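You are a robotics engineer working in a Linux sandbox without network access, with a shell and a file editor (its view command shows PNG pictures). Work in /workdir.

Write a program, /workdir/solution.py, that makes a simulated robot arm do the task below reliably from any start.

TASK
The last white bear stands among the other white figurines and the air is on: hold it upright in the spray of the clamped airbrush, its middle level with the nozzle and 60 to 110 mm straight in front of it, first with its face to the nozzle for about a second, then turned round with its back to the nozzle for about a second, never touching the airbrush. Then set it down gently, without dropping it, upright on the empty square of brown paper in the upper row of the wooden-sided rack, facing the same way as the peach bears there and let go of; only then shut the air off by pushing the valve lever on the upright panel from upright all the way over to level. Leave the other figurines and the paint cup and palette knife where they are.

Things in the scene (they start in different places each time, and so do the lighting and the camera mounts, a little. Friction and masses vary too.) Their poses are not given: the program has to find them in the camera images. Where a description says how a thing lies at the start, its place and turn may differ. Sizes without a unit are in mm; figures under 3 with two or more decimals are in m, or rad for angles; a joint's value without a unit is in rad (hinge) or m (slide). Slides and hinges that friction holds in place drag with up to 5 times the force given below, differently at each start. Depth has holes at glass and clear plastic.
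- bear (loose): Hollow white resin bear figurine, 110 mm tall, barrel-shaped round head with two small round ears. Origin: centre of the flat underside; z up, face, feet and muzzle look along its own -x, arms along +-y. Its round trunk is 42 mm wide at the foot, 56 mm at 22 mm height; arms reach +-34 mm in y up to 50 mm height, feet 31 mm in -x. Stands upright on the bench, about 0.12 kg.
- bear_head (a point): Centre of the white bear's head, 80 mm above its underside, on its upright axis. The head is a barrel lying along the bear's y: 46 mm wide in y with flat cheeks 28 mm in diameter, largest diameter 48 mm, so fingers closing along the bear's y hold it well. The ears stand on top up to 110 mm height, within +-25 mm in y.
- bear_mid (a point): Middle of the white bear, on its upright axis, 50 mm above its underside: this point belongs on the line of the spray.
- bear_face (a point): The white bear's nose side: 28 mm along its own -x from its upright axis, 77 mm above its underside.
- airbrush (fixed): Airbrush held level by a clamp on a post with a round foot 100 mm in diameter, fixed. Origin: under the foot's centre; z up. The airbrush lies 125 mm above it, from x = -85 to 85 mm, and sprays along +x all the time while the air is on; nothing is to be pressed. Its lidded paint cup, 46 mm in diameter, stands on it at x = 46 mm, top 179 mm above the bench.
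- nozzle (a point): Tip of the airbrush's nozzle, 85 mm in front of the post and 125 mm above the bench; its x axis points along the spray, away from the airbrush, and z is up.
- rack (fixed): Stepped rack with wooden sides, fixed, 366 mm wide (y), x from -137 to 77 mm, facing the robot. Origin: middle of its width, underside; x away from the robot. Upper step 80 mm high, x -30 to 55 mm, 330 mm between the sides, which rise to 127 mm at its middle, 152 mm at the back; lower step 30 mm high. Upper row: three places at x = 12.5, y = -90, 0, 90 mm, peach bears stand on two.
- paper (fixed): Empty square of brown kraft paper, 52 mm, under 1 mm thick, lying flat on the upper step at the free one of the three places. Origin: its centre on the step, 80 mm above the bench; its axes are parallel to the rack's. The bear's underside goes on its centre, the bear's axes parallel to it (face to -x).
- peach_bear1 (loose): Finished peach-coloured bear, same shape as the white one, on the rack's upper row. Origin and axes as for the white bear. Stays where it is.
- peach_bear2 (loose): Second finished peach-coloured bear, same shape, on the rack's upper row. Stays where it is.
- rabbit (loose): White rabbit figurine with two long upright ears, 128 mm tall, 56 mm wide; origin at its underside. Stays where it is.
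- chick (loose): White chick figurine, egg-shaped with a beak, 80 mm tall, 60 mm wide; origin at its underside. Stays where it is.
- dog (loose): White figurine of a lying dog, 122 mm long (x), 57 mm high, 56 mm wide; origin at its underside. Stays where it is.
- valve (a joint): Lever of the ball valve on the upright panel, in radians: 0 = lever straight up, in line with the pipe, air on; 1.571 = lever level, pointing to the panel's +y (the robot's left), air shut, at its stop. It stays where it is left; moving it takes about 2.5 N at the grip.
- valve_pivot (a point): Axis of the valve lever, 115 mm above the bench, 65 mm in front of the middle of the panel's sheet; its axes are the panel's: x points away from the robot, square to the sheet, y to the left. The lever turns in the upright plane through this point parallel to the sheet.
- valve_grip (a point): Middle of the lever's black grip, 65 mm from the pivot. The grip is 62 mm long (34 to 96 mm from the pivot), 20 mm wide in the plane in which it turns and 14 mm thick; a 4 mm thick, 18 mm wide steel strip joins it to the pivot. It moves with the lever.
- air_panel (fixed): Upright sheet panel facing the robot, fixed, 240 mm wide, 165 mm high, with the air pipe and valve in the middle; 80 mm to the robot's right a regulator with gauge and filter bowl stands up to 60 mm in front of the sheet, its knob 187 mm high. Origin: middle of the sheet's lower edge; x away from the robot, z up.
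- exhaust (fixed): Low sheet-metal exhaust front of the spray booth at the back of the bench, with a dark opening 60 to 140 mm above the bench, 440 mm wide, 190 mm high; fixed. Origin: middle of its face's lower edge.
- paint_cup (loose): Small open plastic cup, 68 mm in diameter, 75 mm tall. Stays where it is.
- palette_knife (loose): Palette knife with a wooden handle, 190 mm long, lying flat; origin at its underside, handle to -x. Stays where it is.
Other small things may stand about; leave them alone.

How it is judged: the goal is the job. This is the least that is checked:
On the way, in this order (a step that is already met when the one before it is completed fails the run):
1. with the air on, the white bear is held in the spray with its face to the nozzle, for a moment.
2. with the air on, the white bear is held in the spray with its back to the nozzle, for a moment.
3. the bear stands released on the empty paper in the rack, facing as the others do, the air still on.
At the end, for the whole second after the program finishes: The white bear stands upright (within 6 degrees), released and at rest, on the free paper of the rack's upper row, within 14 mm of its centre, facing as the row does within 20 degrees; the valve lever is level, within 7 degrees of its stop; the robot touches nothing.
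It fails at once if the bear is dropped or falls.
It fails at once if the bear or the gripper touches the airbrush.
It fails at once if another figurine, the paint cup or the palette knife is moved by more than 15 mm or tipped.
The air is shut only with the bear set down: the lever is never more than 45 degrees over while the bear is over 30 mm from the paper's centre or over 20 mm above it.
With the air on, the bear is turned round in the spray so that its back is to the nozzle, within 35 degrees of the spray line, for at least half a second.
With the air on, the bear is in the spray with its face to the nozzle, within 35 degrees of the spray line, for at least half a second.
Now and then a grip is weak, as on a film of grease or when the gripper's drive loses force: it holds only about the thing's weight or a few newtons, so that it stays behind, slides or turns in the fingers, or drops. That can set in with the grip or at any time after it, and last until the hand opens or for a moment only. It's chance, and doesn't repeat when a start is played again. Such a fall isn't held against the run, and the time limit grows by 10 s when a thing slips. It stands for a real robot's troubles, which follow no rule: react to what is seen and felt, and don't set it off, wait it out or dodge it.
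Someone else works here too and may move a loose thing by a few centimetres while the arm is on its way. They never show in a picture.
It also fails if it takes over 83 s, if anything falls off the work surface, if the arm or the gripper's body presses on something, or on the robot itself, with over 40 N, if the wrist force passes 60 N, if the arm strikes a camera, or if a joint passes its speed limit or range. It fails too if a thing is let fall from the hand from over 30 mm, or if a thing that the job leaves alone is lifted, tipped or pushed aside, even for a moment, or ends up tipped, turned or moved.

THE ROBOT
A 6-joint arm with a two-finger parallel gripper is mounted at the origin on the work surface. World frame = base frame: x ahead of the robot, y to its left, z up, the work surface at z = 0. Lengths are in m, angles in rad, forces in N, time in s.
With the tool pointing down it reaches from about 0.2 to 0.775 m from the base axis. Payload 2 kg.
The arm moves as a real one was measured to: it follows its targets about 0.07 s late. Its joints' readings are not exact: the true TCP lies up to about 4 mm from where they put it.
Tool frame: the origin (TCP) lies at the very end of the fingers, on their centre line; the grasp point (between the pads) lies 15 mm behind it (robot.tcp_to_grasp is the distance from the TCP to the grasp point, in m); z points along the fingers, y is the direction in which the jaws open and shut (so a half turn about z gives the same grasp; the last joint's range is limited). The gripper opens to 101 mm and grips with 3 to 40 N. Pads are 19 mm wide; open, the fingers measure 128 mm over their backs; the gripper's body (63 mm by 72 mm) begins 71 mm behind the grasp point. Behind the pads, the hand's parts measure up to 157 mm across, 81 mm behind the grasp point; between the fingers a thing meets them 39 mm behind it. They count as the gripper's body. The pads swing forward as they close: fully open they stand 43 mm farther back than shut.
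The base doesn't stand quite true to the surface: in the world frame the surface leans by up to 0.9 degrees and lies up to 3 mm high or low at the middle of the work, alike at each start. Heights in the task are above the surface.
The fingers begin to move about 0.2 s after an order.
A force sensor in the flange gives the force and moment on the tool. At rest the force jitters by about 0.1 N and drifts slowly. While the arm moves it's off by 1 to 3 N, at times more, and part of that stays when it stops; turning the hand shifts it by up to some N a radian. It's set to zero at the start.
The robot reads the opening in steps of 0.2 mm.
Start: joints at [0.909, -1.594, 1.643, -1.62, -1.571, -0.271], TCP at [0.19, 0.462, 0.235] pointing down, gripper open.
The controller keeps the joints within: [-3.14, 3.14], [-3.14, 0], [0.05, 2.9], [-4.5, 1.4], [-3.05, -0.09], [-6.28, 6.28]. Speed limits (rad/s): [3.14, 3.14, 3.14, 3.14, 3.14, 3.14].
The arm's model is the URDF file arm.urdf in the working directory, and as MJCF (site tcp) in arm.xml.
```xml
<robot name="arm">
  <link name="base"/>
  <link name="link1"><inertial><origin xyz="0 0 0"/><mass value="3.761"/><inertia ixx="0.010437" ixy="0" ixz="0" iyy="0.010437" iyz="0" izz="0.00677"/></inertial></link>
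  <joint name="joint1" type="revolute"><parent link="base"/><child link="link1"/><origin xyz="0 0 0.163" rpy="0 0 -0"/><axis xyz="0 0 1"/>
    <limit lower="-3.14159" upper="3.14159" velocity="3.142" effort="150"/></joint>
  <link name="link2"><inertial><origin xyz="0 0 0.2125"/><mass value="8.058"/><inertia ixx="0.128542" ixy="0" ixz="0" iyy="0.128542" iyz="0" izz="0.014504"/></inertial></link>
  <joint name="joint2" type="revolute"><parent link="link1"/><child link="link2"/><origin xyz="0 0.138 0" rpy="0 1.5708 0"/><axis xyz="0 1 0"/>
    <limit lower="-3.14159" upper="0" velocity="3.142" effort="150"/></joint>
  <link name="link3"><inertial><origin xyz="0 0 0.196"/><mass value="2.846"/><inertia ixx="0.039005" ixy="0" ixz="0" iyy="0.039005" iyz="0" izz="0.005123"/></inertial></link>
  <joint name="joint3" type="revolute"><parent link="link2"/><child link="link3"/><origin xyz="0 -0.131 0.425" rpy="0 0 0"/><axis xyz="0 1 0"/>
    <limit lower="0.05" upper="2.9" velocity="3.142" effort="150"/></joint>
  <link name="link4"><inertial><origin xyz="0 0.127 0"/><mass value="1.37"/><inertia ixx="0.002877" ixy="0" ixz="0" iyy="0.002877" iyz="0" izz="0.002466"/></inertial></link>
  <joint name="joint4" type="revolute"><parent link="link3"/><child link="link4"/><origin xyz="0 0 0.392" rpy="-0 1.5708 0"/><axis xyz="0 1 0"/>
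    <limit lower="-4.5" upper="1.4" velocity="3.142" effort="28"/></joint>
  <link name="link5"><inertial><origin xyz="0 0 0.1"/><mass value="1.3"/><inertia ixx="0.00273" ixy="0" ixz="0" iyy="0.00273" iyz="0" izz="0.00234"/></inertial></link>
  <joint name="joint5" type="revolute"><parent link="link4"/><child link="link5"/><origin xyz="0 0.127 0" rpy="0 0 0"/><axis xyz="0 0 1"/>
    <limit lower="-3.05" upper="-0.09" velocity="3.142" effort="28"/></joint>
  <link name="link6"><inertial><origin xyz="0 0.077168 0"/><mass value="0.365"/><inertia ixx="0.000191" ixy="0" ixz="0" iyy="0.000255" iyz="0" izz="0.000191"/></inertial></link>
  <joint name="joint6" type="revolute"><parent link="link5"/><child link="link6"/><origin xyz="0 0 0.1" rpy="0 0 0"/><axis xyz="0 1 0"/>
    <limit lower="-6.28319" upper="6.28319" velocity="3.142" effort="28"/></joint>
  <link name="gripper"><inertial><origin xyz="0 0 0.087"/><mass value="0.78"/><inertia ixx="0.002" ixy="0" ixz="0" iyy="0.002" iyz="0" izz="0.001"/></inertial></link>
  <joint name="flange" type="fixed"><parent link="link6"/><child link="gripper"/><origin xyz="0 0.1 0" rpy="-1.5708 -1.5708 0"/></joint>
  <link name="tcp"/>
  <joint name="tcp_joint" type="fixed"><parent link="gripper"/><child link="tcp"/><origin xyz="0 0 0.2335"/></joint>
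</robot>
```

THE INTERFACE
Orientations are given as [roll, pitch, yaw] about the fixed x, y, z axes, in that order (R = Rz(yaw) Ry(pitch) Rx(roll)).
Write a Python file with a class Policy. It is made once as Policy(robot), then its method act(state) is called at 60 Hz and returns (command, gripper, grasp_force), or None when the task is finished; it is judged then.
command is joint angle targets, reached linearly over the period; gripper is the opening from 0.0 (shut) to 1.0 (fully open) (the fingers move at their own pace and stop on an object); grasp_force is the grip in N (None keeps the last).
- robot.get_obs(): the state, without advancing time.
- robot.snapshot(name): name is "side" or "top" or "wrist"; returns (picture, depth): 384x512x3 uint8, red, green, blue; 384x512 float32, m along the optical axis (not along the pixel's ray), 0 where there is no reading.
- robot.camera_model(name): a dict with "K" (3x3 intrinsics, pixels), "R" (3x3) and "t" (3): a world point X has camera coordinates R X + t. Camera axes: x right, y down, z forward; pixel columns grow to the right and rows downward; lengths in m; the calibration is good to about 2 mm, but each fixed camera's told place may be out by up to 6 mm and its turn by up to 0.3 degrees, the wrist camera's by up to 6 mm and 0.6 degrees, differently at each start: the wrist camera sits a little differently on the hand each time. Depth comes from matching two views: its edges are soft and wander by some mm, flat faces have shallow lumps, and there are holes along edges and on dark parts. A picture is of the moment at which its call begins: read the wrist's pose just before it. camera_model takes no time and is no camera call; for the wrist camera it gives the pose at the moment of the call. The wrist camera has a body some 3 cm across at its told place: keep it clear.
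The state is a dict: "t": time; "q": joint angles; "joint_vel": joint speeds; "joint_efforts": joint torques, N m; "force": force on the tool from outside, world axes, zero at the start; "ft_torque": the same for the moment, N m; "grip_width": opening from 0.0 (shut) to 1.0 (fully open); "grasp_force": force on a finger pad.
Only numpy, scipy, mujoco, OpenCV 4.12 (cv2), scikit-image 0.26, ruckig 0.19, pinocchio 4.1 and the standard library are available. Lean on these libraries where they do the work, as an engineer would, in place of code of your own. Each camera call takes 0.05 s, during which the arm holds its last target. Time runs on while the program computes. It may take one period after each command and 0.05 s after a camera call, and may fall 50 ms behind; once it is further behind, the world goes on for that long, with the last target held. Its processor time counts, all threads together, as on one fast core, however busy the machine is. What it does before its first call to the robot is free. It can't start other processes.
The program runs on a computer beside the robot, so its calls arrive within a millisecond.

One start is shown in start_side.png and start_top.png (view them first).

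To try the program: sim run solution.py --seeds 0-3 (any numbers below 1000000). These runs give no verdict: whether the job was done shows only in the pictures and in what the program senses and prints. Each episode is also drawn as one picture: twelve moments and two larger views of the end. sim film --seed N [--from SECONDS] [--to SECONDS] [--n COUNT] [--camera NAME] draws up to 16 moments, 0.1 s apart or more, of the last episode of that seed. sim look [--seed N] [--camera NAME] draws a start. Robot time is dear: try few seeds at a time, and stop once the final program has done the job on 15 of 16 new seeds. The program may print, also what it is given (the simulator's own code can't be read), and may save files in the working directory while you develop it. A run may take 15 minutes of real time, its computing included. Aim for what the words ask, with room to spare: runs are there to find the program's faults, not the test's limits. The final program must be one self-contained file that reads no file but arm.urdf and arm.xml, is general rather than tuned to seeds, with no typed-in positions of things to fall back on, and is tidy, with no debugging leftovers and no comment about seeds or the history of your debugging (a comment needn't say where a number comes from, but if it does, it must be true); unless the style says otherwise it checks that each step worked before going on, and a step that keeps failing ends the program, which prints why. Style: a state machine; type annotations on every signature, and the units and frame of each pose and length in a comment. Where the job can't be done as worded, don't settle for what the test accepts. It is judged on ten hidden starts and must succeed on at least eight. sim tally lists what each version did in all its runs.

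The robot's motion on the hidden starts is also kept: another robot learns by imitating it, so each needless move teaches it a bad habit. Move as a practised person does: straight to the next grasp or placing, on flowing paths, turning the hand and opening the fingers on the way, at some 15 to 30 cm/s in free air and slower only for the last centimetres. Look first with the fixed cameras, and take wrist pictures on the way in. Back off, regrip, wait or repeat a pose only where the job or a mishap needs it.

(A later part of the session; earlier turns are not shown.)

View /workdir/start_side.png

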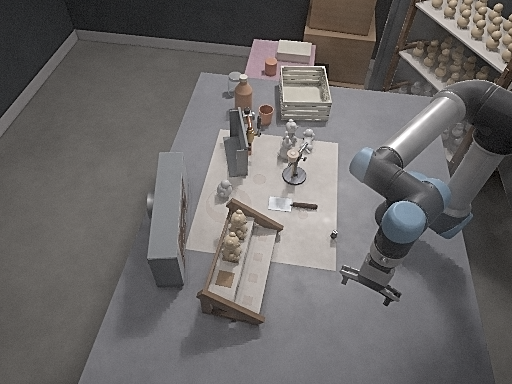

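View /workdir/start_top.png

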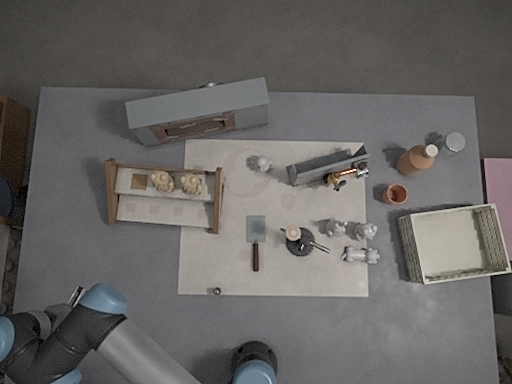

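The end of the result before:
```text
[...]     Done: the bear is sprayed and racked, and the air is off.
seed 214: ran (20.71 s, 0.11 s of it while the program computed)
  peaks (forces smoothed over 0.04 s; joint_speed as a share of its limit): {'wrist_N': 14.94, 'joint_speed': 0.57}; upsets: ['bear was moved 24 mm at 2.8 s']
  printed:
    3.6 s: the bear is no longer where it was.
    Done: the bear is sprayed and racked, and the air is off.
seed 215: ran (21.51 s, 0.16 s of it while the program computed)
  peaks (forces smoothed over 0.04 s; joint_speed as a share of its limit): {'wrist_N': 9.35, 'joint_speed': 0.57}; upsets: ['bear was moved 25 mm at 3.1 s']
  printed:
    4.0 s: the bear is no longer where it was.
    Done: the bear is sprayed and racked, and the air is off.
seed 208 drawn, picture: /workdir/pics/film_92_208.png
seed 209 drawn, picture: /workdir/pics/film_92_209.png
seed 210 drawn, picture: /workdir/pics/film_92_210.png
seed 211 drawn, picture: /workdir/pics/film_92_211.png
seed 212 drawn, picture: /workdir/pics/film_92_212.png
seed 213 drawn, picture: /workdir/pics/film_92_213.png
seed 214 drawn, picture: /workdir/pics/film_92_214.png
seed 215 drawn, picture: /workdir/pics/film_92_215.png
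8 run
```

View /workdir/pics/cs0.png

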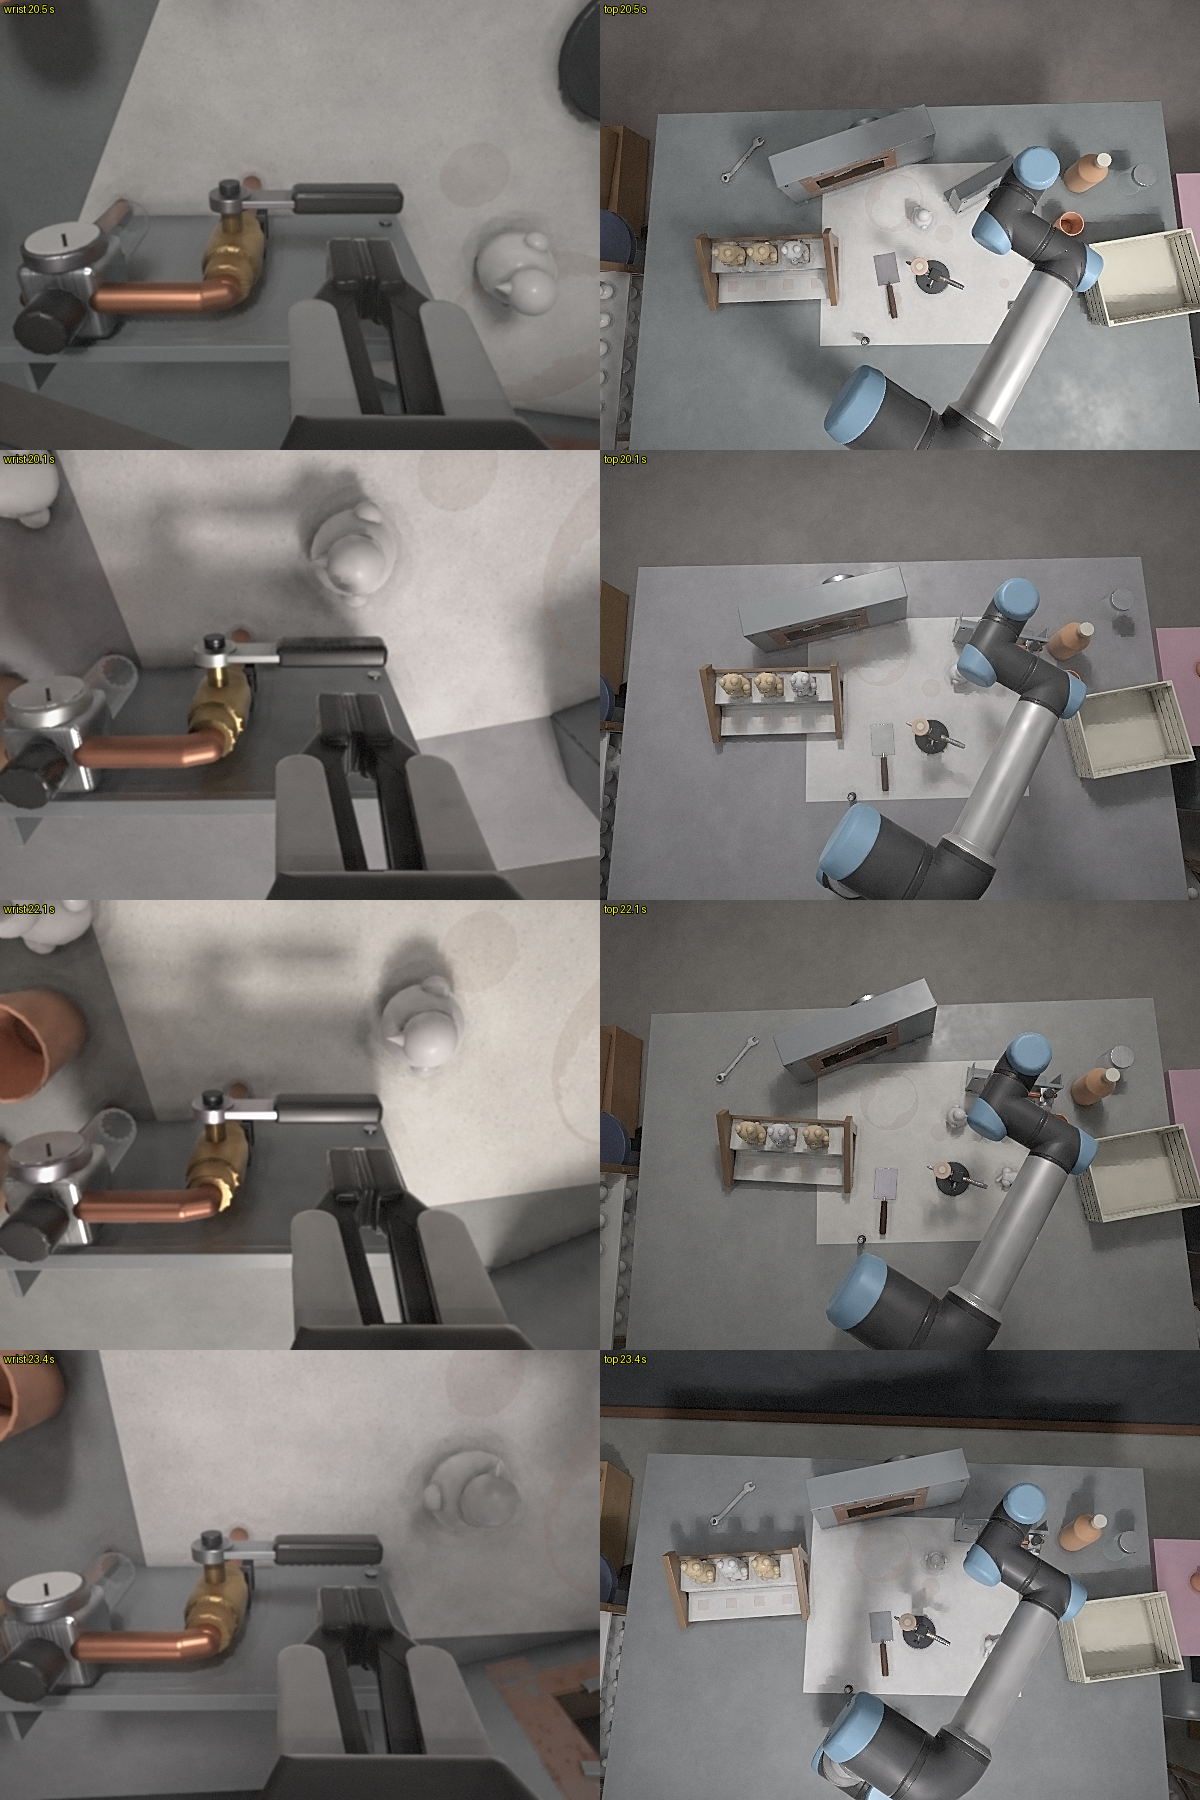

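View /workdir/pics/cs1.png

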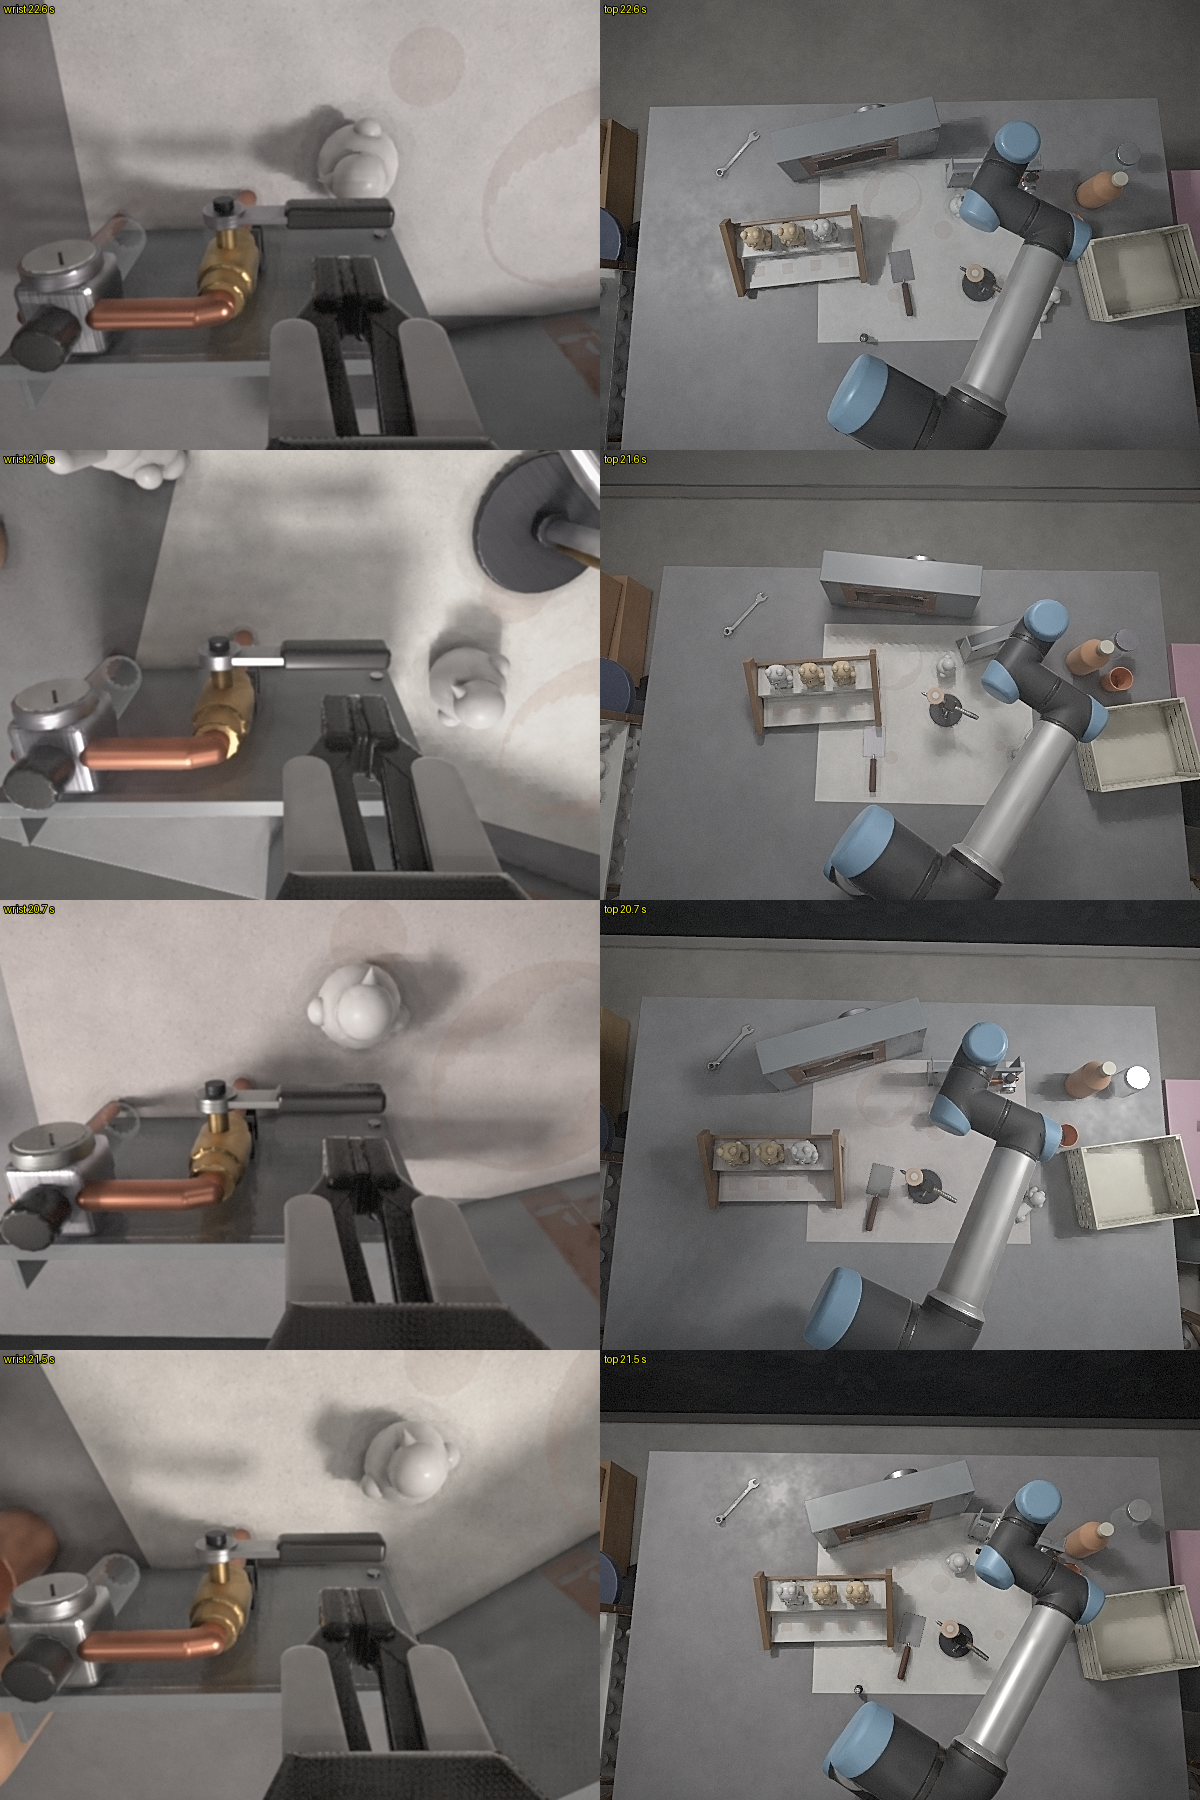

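```bash
cd /workdir; sim film --seed 211 --from 4.6 --to 8.8 --n 8 --camera wrist; sim film --seed 212 --from 4.4 --to 8.6 --n 8 --camera wrist; sim film --seed 206 --from 8.4 --to 12.6 --n 8 --camera wrist; python -c "
import cv2,numpy as np
cv2.imwrite('pics/a.png',np.vstack([cv2.imread(f'pics/{n}.png') for n in ('part_5_211','part_6_212','part_7_206')]))"; sim tally | tail -25; python -m pyflakes solution.py 2>&1 | head -3; grep -n -i "seed\|debug\|open(" solution.py
```

View /workdir/pics/a.png

```text
picture: /workdir/pics/part_5_211.png
picture: /workdir/pics/part_6_212.png
picture: /workdir/pics/part_7_206.png
versions 1-2: 33 runs
version 3, dev/explore.py: 1 runs, on seeds 0; peak wrist force 4 N, highest fall 0 mm, largest shift of a thing to be left alone 0 mm
version 4, dev/dbg.py: 1 runs, on seeds 0; peak wrist force 19 N, highest fall 0 mm, largest shift of a thing to be left alone 0 mm
version 5, dev/dbg.py: 7 runs, on seeds 1-6,14; peak wrist force 16 N, highest fall 0 mm, largest shift of a thing to be left alone 0 mm
version 6, dev/dbg.py: 3 runs, on seeds 2-3,14; peak wrist force 17 N, highest fall 0 mm, largest shift of a thing to be left alone 0 mm
version 7, dev/dbg.py: 8 runs, on seeds 6-13; peak wrist force 17 N, highest fall 0 mm, largest shift of a thing to be left alone 0 mm
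version 8, dev/dbg.py: 4 runs, on seeds 9,11-13; peak wrist force 14 N, highest fall 73 mm, largest shift of a thing to be left alone 12 mm
version 9, dev/dbg.py: 3 runs, on seeds 9,11,13; peak wrist force 10 N, highest fall 83 mm, largest shift of a thing to be left alone 13 mm
version 10, dev/dbg.py: 2 runs, on seeds 9,11; peak wrist force 0 N, highest fall 0 mm, largest shift of a thing to be left alone 0 mm
version 11, dev/dbg.py: 2 runs, on seeds 9,11; peak wrist force 18 N, highest fall 75 mm, largest shift of a thing to be left alone 2 mm
version 12, dev/dbg.py: 4 runs, on seeds 1,5-6,10; peak wrist force 16 N, highest fall 58 mm, largest shift of a thing to be left alone 38 mm
version 13, solution.py: 8 runs, on seeds 100-107; peak wrist force 20 N, highest fall 0 mm, largest shift of a thing to be left alone 0 mm
version 14, solution.py as it stands: 16 runs, on seeds 200-215; peak wrist force 21 N, highest fall 0 mm, largest shift of a thing to be left alone 0 mm
```

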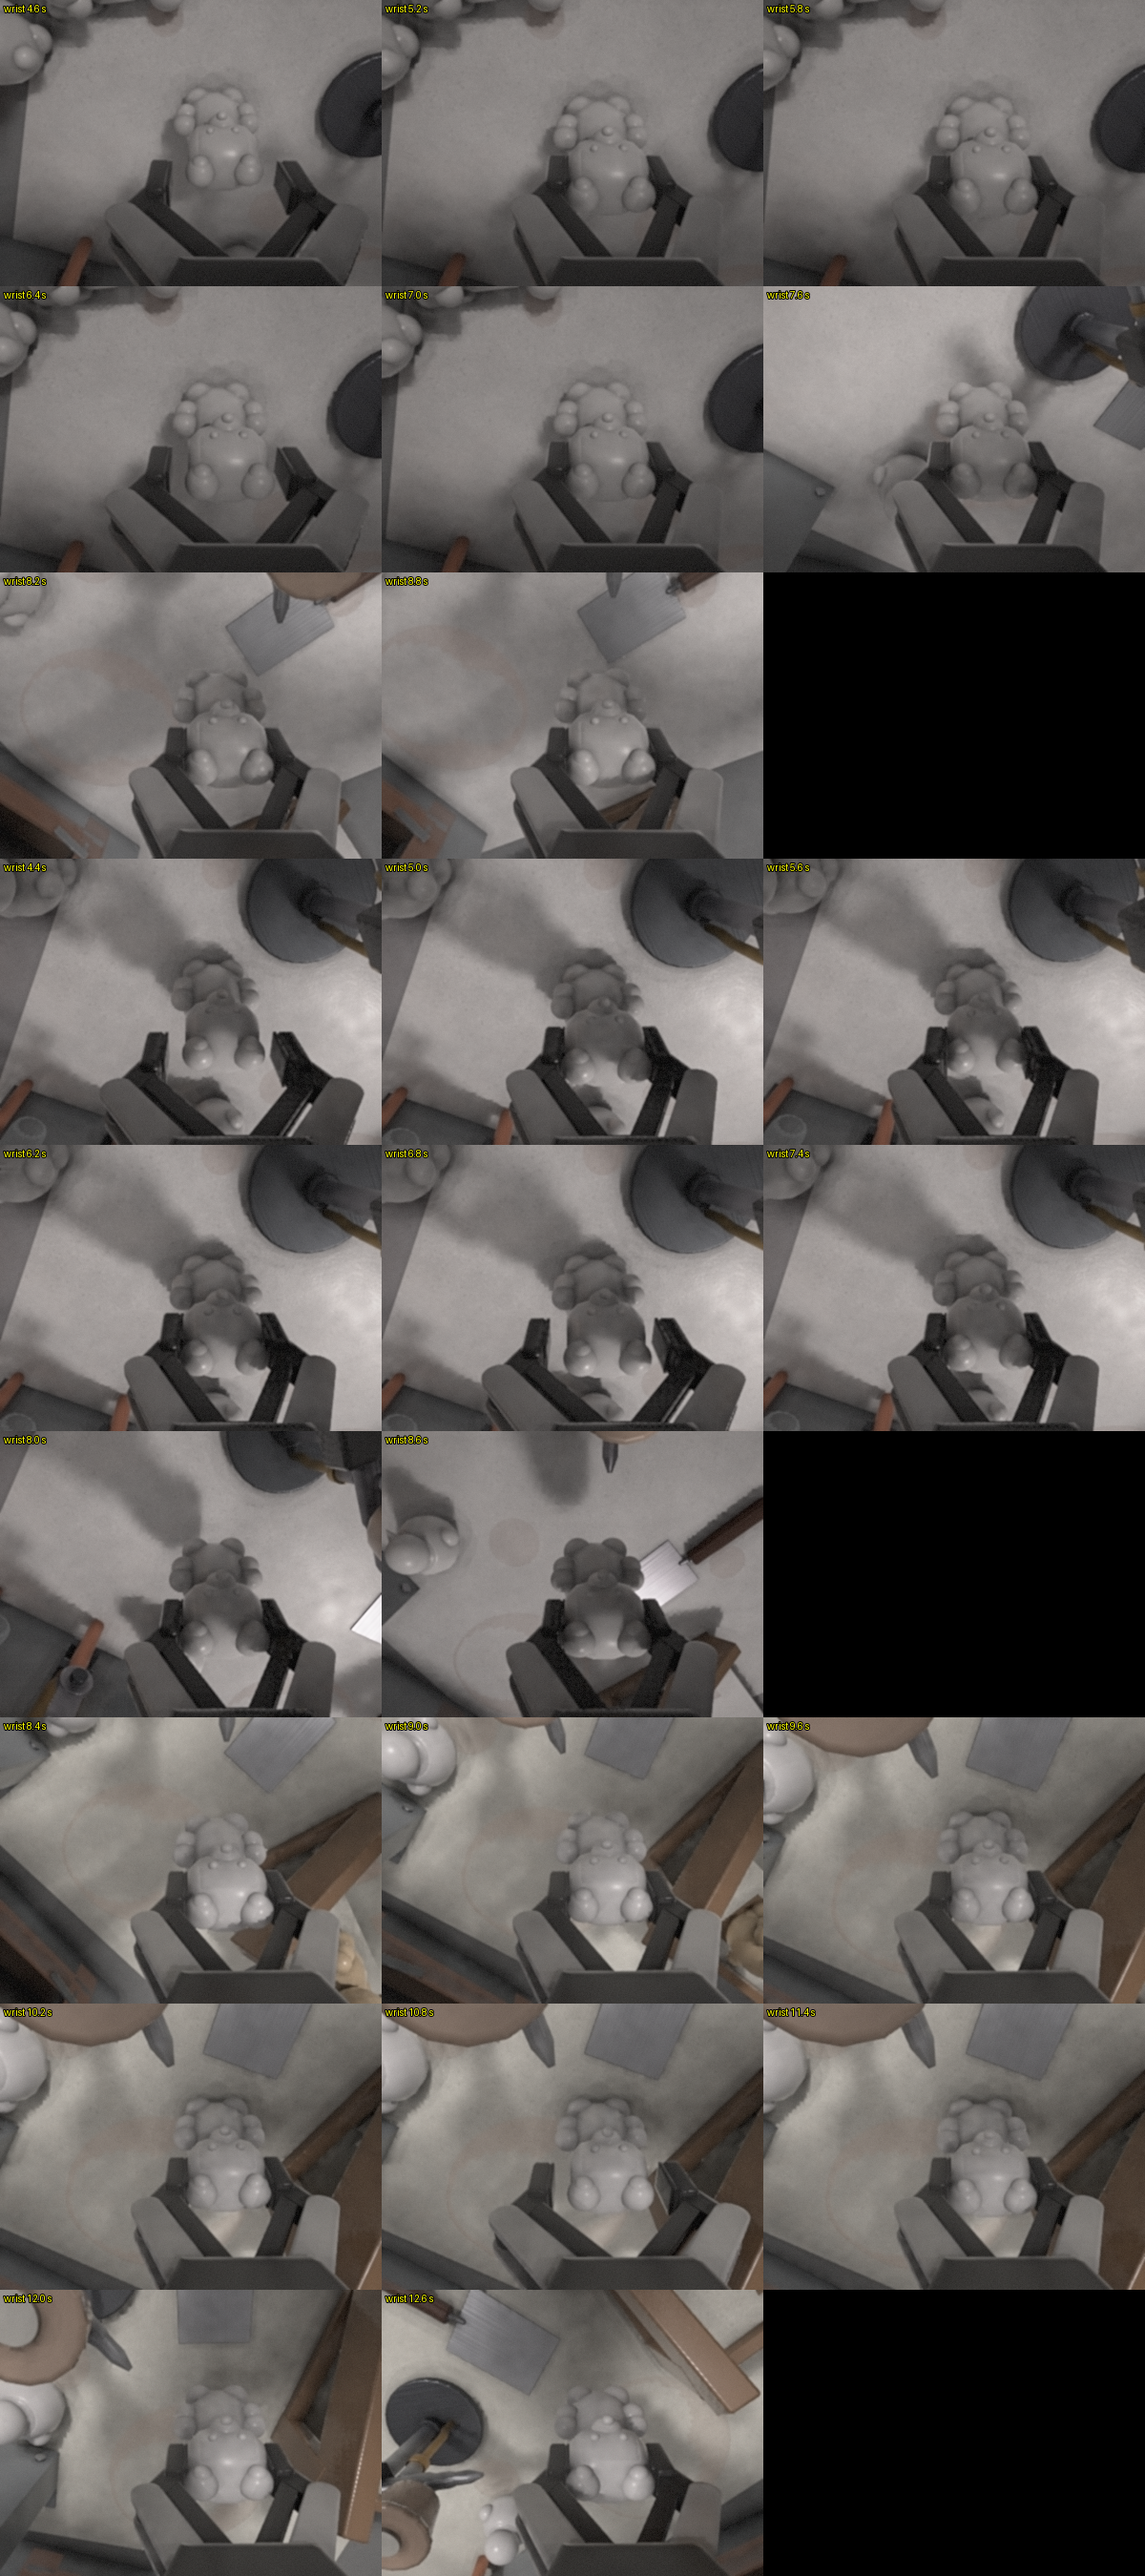

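```bash
cd /workdir; cat dev/drop.py; grep -v "match\|route\|measure" dev/run.log | cut -c1-170; sim tally --help
```

```text
_Q=Policy
class Policy(_Q):
    """dev only: inject a fault, chosen by the start"""
    def act(s,st):
        r=super().act(st)
        if not hasattr(s,'t0'):
            s.t0=None;s.ent={};k=int(abs(s.robot.camera_model('top')['t'][0])*1e9)%1000000;s.plan=PLANS[k]
        s.ent.setdefault(s.phase.name,st['t'])
        ph,dt,kind=s.plan
        if r is None: return r
        if s.t0 is None and ph in s.ent and st['t']>s.ent[ph]+dt: s.t0=st['t'];print('INJECT',s.plan,st['t'])
        if s.t0 is not None and s.t0>0:
            if kind=='drop':
                if st['t']<s.t0+.1: return r[0],.56,r[2]
            elif s.opening>0: s.t0=-1
            else: return r[0],r[1],3.
        return r
PLANS={3570:('SPRAY_FACE',.75,'drop'),540968:('SPRAY_BACK',.8,'weak'),899794:('CARRY',.3,'drop'),538872:('SPRAY_FACE',0.,'weak')}
PLANS.update({838966:('SET_DOWN',.65,'drop'),355326:('CARRY',1.2,'weak'),667463:('SPRAY_BACK',2.4,'drop'),702826:('SPRAY_FACE',.7,'drop')})
seed 1: ran (22.04 s, 0.11 s of it while the program computed)
  peaks (forces smoothed over 0.04 s; joint_speed as a share of its limit): {'wrist_N': 15.31, 'joint_speed': 0.57}
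  printed:
    0.0 SURVEY w 100.9 f 0.0 held None
    0.28 REACH w 100.9 f 0.0 held None
    3.16 DESCEND w 84.9 f 0.0 held None
    4.69 CLOSE w 65.0 f 0.0 held None
    5.12 SPRAY_FACE w 45.4 f 31.5 held [ 9.8 -0.4 59.2]
    7.42 SPRAY_BACK w 45.4 f 31.1 held [ 9.8 -0.4 59.2]
    10.69 CARRY w 45.4 f 31.1 held [ 9.8 -0.4 59.2]
    13.06 SET_DOWN w 45.4 f 31.0 held [ 9.8 -0.4 59.2]
    INJECT ('SET_DOWN', 0.65, 'drop') 13.725
    13.9 s: the grip is weak.
    14.12 RELEASE w 45.6 f 19.4 held None
    14.93 REACH_LEVER w 65.0 f 0.0 held None
    17.76 PUSH_LEVER w -0.0 f 0.0 held None
    Done: the bear is sprayed and racked, and the air is off.
    20.69 DONE w -0.0 f 0.0 held None
    KEY 838966
seed 5: ran (21.23 s, 0.17 s of it while the program computed)
  peaks (forces smoothed over 0.04 s; joint_speed as a share of its limit): {'wrist_N': 12.54, 'joint_speed': 0.54}
  printed:
    0.0 SURVEY w 100.9 f 0.0 held None
    0.22 REACH w 100.9 f 0.0 held None
    3.03 DESCEND w 65.0 f 0.0 held None
    4.17 CLOSE w 65.0 f 0.0 held None
    4.6 SPRAY_FACE w 45.4 f 31.0 held [-0.3 -0.4 60. ]
    7.22 SPRAY_BACK w 45.4 f 30.6 held [-0.3 -0.4 60. ]
    10.25 CARRY w 45.4 f 30.7 held [-0.3 -0.4 60. ]
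    INJECT ('CARRY', 1.2, 'weak') 11.4667
    11.5 s: the grip is weak.
    11.88 SET_DOWN w 46.3 f 4.4 held [-0.3 -0.4 60. ]
    13.43 RELEASE w 46.3 f 4.4 held None
    14.23 REACH_LEVER w 65.0 f 0.0 held None
    16.88 PUSH_LEVER w -0.0 f 0.0 held None
    Done: the bear is sprayed and racked, and the air is off.
    19.77 DONE w -0.0 f 0.0 held None
    KEY 355326
seed 6: ran (25.27 s, 0.11 s of it while the program computed)
  peaks (forces smoothed over 0.04 s; joint_speed as a share of its limit): {'wrist_N': 16.15, 'joint_speed': 0.52}
  printed:
    0.0 SURVEY w 100.9 f 0.0 held None
    0.28 REACH w 100.9 f 0.0 held None
    3.31 DESCEND w 69.3 f 0.0 held None
    4.51 CLOSE w 65.0 f 0.0 held None
    4.94 SPRAY_FACE w 45.4 f 31.3 held [-9.7 -0.8 59.5]
    INJECT ('SPRAY_FACE', 0.7, 'drop') 5.6583
    5.9 s: the grip is weak.
    5.88 PARK w 46.7 f 0.0 held [-9.7 -0.8 59.5]
    6.1 s: the bear slipped out of the fingers.
    6.12 FIND_BEAR w 36.6 f 0.0 held None
    6.78 DESCEND w 64.7 f 0.0 held None
    8.21 CLOSE w 65.0 f 0.0 held None
    8.64 SPRAY_FACE w 45.4 f 31.1 held [-19.1  -0.3  57.9]
    11.44 SPRAY_BACK w 45.4 f 30.7 held [-19.1  -0.3  57.9]
    14.79 CARRY w 45.4 f 30.7 held [-19.1  -0.3  57.9]
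    16.26 SET_DOWN w 45.4 f 30.7 held [-19.1  -0.3  57.9]
    17.74 RELEASE w 45.4 f 32.0 held None
    18.54 REACH_LEVER w 65.0 f 0.0 held None
    20.91 PUSH_LEVER w -0.0 f 0.0 held None
    Done: the bear is sprayed and racked, and the air is off.
    23.93 DONE w -0.0 f 0.0 held None
    KEY 702826
seed 10: ran (38.13 s, 0.22 s of it while the program computed)
  peaks (forces smoothed over 0.04 s; joint_speed as a share of its limit): {'wrist_N': 15.23, 'joint_speed': 0.69}
  printed:
    0.0 SURVEY w 100.9 f 0.0 held None
    0.32 REACH w 100.9 f 0.0 held None
    3.23 DESCEND w 72.0 f 0.0 held None
    4.37 CLOSE w 65.0 f 0.0 held None
    4.8 SPRAY_FACE w 45.4 f 30.8 held [-0.5 -1.2 60. ]
    7.05 SPRAY_BACK w 45.4 f 30.3 held [-0.5 -1.2 60. ]
    INJECT ('SPRAY_BACK', 2.4, 'drop') 9.4667
    9.7 s: the grip is weak.
    9.68 PARK w 46.7 f 0.0 held [-0.5 -1.2 60. ]
    9.83 SET_DOWN w 49.4 f 0.0 held [-0.5 -1.2 60. ]
    9.9 s: the bear slipped out of the fingers.
    9.93 FIND_BEAR w 36.6 f 0.0 held None
    12.4 DESCEND w 65.0 f 0.0 held None
    15.22 CLOSE w 65.0 f 0.0 held None
    15.63 PARK w 48.1 f 29.0 held [-66.3  -1.5  27.4]
    18.0 SET_DOWN w 47.8 f 29.7 held [-66.3  -1.5  27.4]
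    19.7 RELEASE w 47.8 f 30.0 held None
    20.12 FIND_BEAR w 65.0 f 0.0 held None
    20.97 DESCEND w 65.0 f 0.0 held None
    24.35 CLOSE w 65.0 f 0.0 held None
    24.78 SPRAY_BACK w 45.4 f 29.9 held [ 0.5 -0.3 59.9]
    26.68 CARRY w 45.4 f 29.4 held [ 0.5 -0.3 59.9]
    29.27 SET_DOWN w 45.4 f 29.5 held [ 0.5 -0.3 59.9]
    30.78 RELEASE w 45.4 f 30.5 held None
    31.58 REACH_LEVER w 65.0 f 0.0 held None
    33.75 PUSH_LEVER w -0.0 f 0.0 held None
    Done: the bear is sprayed and racked, and the air is off.
    36.72 DONE w -0.0 f 0.0 held None
    KEY 667463
seed 1 drawn, picture: /workdir/pics/film_51_1.png
seed 5 drawn, picture: /workdir/pics/film_51_5.png
seed 6 drawn, picture: /workdir/pics/film_51_6.png
seed 10 drawn, picture: /workdir/pics/film_51_10.png
4 run
usage: sim tally [-h] [program]

positional arguments:
  program

options:
  -h, --help  show this help message and exit
```

```bash
cd /workdir; sim film --seed 10 --from 9.3 --to 25.8 --n 16 --camera wrist; sim film --seed 6 --from 5 --to 9.5 --n 16 --camera wrist
```

View /workdir/pics/part_8_10.png

View /workdir/pics/part_9_6.png

View /workdir/pics/film_51_10.png

```text
picture: /workdir/pics/part_8_10.png
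picture: /workdir/pics/part_9_6.png
```

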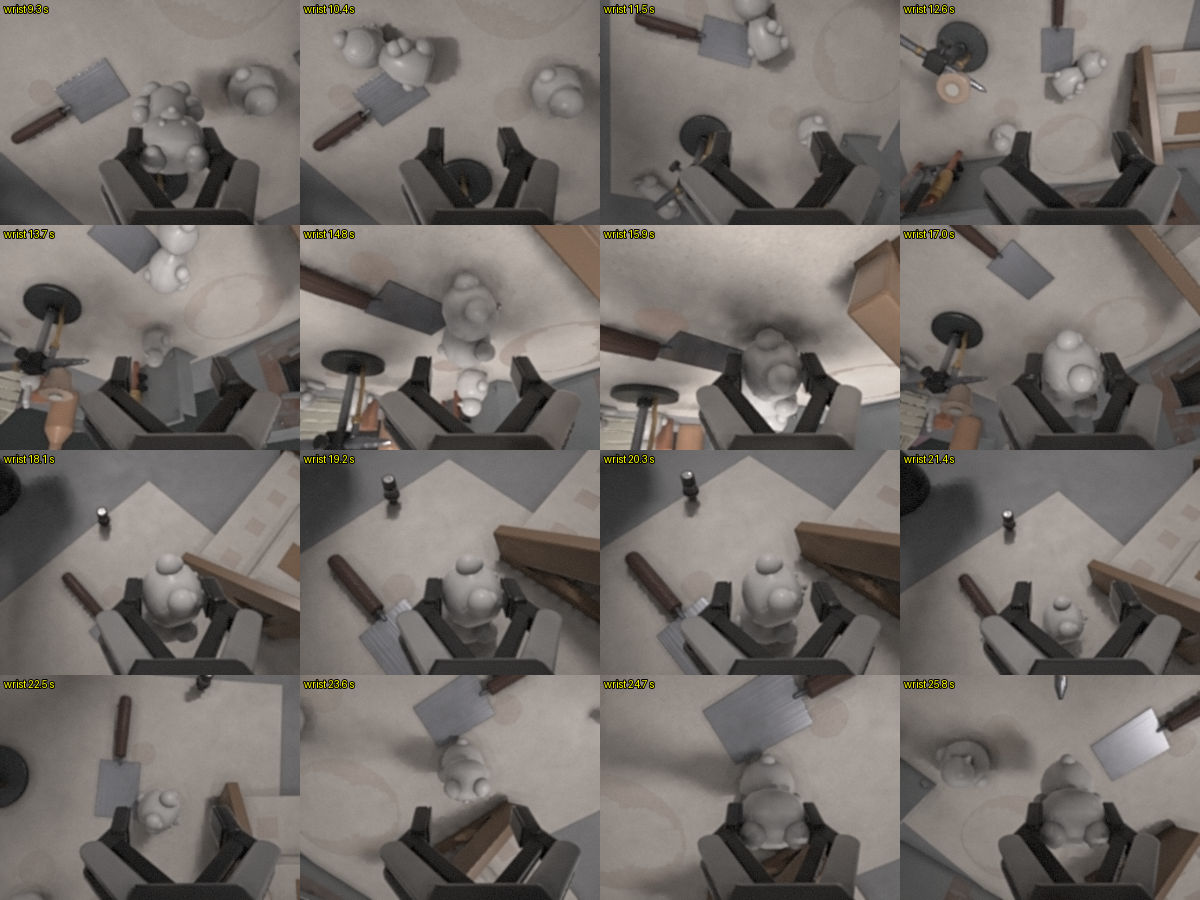

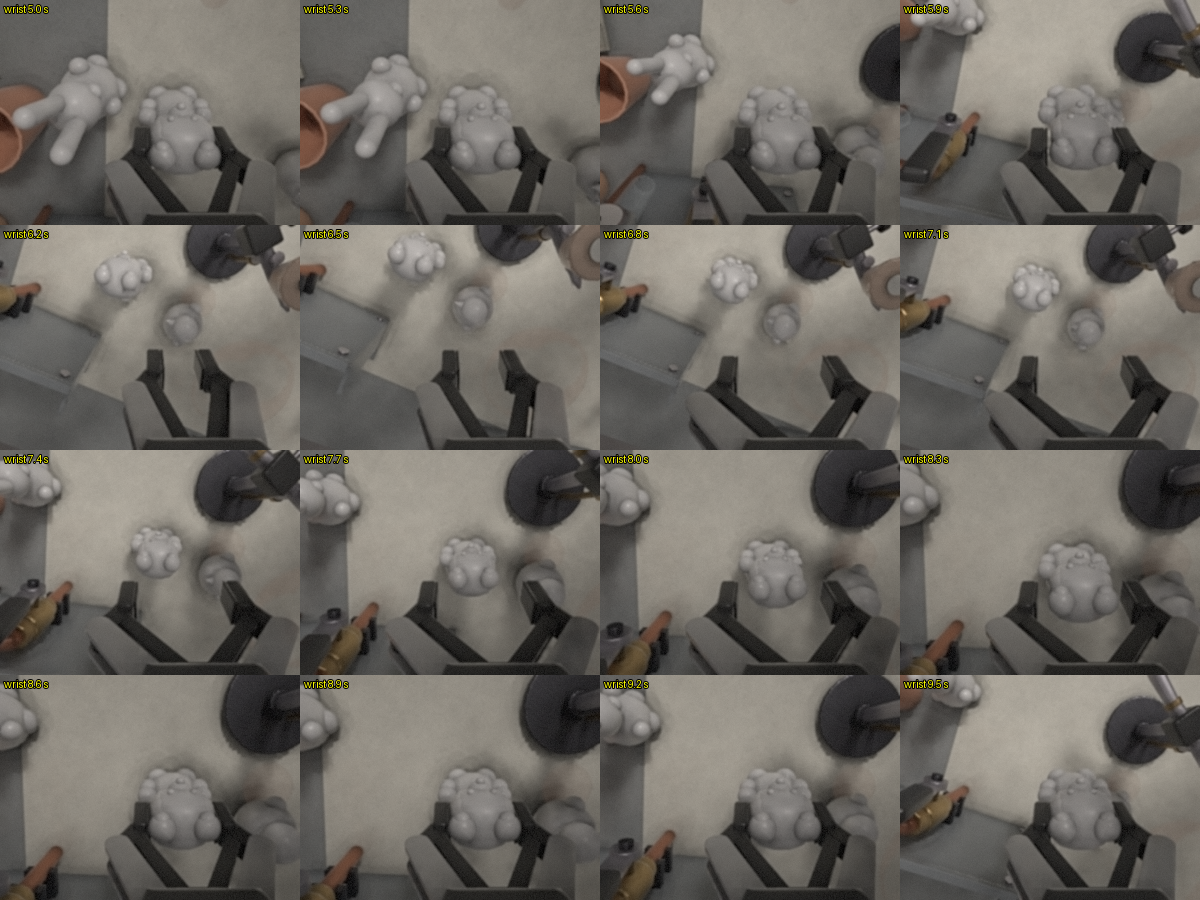

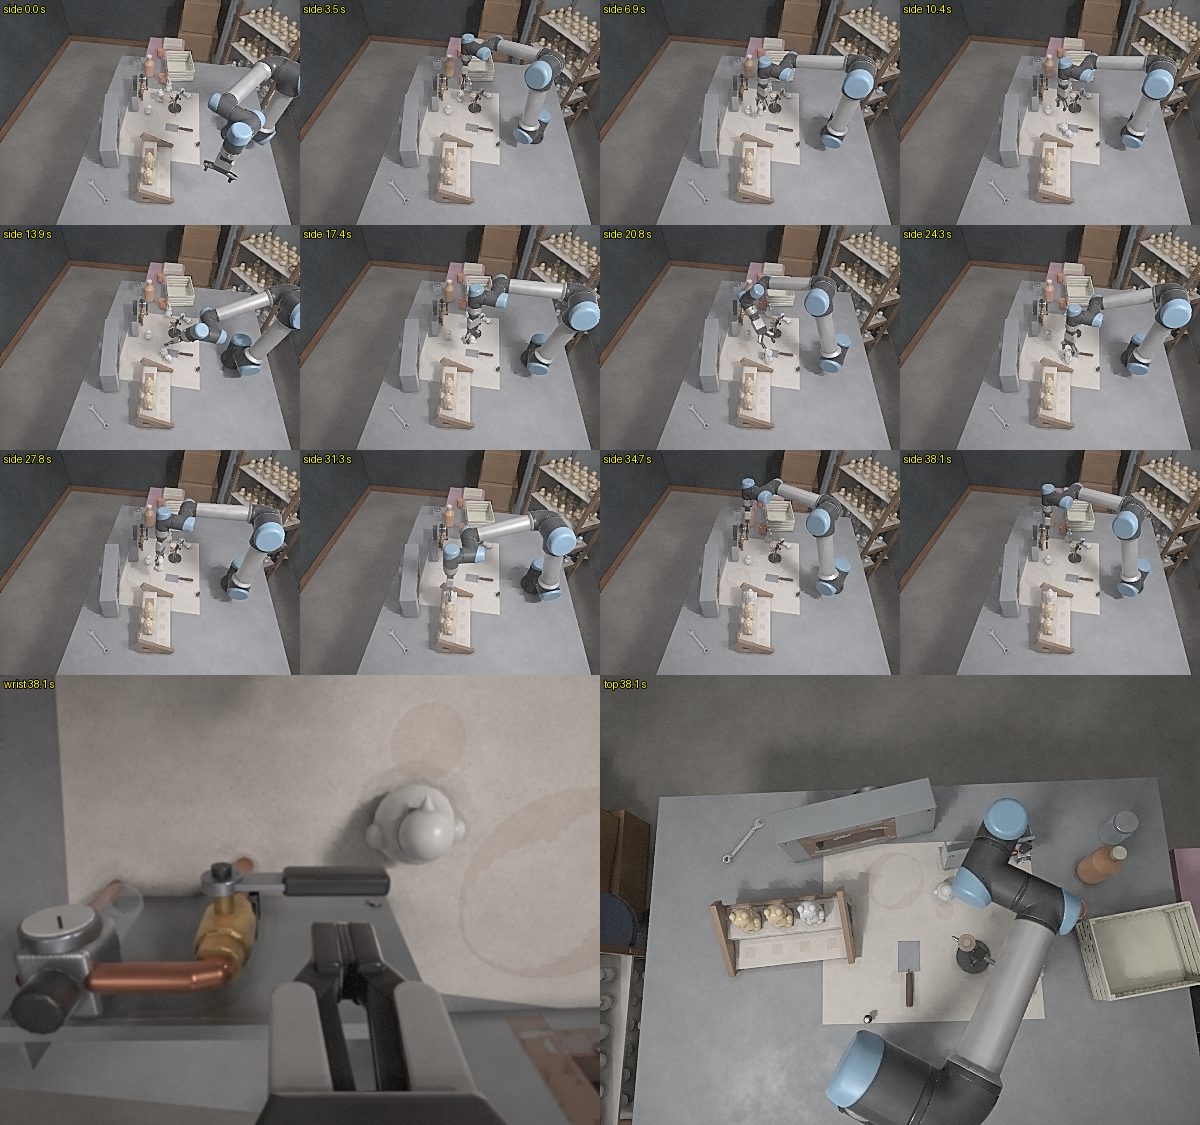

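```bash
cd /workdir; sim film --seed 6 --from 5.6 --to 6.7 --n 12 --camera wrist; python - <<'P'
import pickle,numpy as np,cv2
L,V,H=pickle.load(open('data/run6.pkl','rb'))
for t,ph,rgb,d,K,R,o,tool,w,h in V:
    r,c=np.nonzero(d>0);P=(np.column_stack([c,r,np.ones(len(r))])@(np.linalg.inv(K).T@R))*d[r,c,None]+o
    m=(P[:,2]>.066)&(P[:,2]<.085)&(P[:,0]>.4)&(P[:,0]<.65)&(P[:,1]>-.26)&(P[:,1]<-.02)
    g=np.zeros((200,200),np.uint8);i=((P[m,:2]-[.3,-.4])/.003).astype(int);g[i[:,0],i[:,1]]=1
    n,l,s,ce=cv2.connectedComponentsWithStats(cv2.dilate(g,np.ones((2,2))))
    print(round(t,1),ph,[((ce[k][::-1]*3+[300,-400]).round().tolist(),int(s[k,4])) for k in range(1,n) if s[k,4]>30])
P
```

View /workdir/pics/part_10_6.png

```text
picture: /workdir/pics/part_10_6.png
2.7 REACH [([447.0, -125.0], 33), ([472.0, -100.0], 32), ([569.0, -163.0], 170)]
3.2 REACH [([443.0, -130.0], 45), ([570.0, -162.0], 161)]
3.9 DESCEND [([562.0, -177.0], 98)]
4.9 CLOSE []
6.8 FIND_BEAR [([459.0, -114.0], 67), ([546.0, -223.0], 109), ([580.0, -123.0], 163), ([575.0, -202.0], 33)]
7.6 DESCEND [([460.0, -110.0], 77), ([550.0, -216.0], 129), ([573.0, -121.0], 104)]
8.6 CLOSE [([561.0, -171.0], 274), ([587.0, -213.0], 67)]
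10.4 SPRAY_FACE [([578.0, -123.0], 166)]
10.6 SPRAY_FACE [([484.0, -65.0], 35), ([578.0, -123.0], 164)]
10.8 SPRAY_FACE [([578.0, -123.0], 173)]
11.0 SPRAY_FACE [([479.0, -61.0], 37), ([578.0, -123.0], 171)]
11.2 SPRAY_FACE [([578.0, -124.0], 167)]
11.4 SPRAY_FACE [([577.0, -123.0], 164)]
13.8 SPRAY_BACK [([565.0, -111.0], 55)]
14.0 SPRAY_BACK [([563.0, -108.0], 43)]
14.2 SPRAY_BACK [([562.0, -111.0], 46)]
14.4 SPRAY_BACK [([565.0, -108.0], 44)]
14.6 SPRAY_BACK [([561.0, -111.0], 48)]
14.8 SPRAY_BACK [([563.0, -111.0], 43)]
16.0 CARRY [([455.0, -121.0], 77), ([494.0, -112.0], 32), ([567.0, -115.0], 49)]
16.8 SET_DOWN []
17.7 SET_DOWN []
18.4 RELEASE []
20.4 REACH_LEVER [([581.0, -124.0], 171)]
23.9 PUSH_LEVER [([582.0, -126.0], 152), ([647.0, -245.0], 38)]
```

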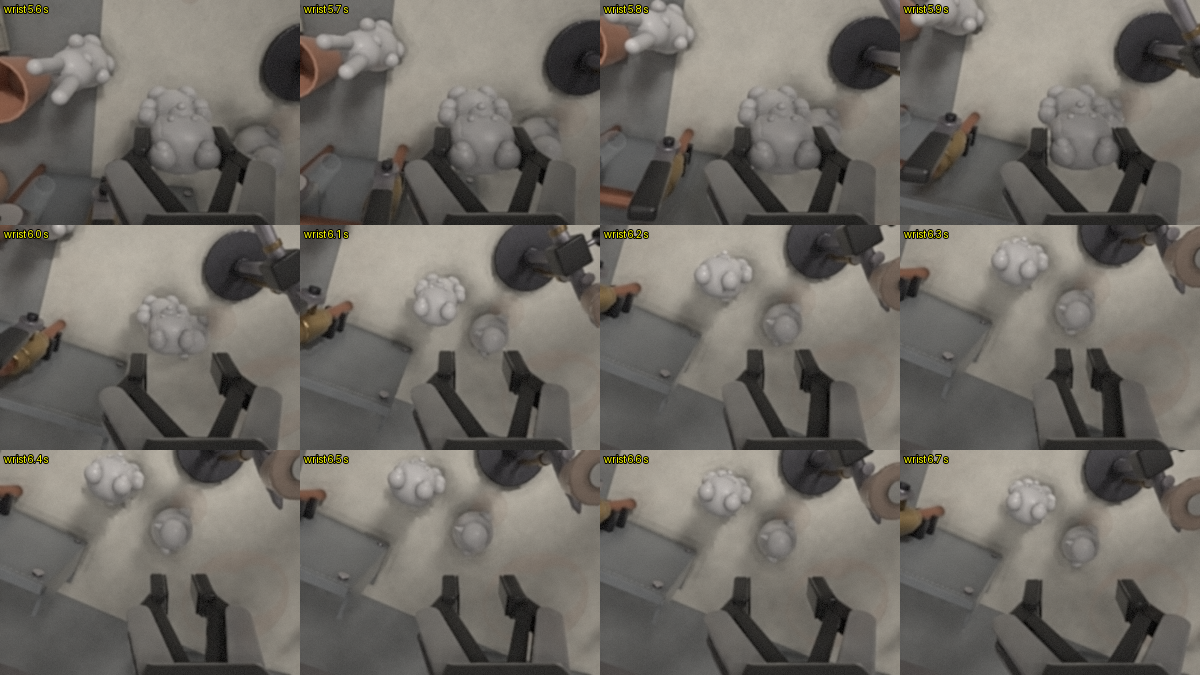

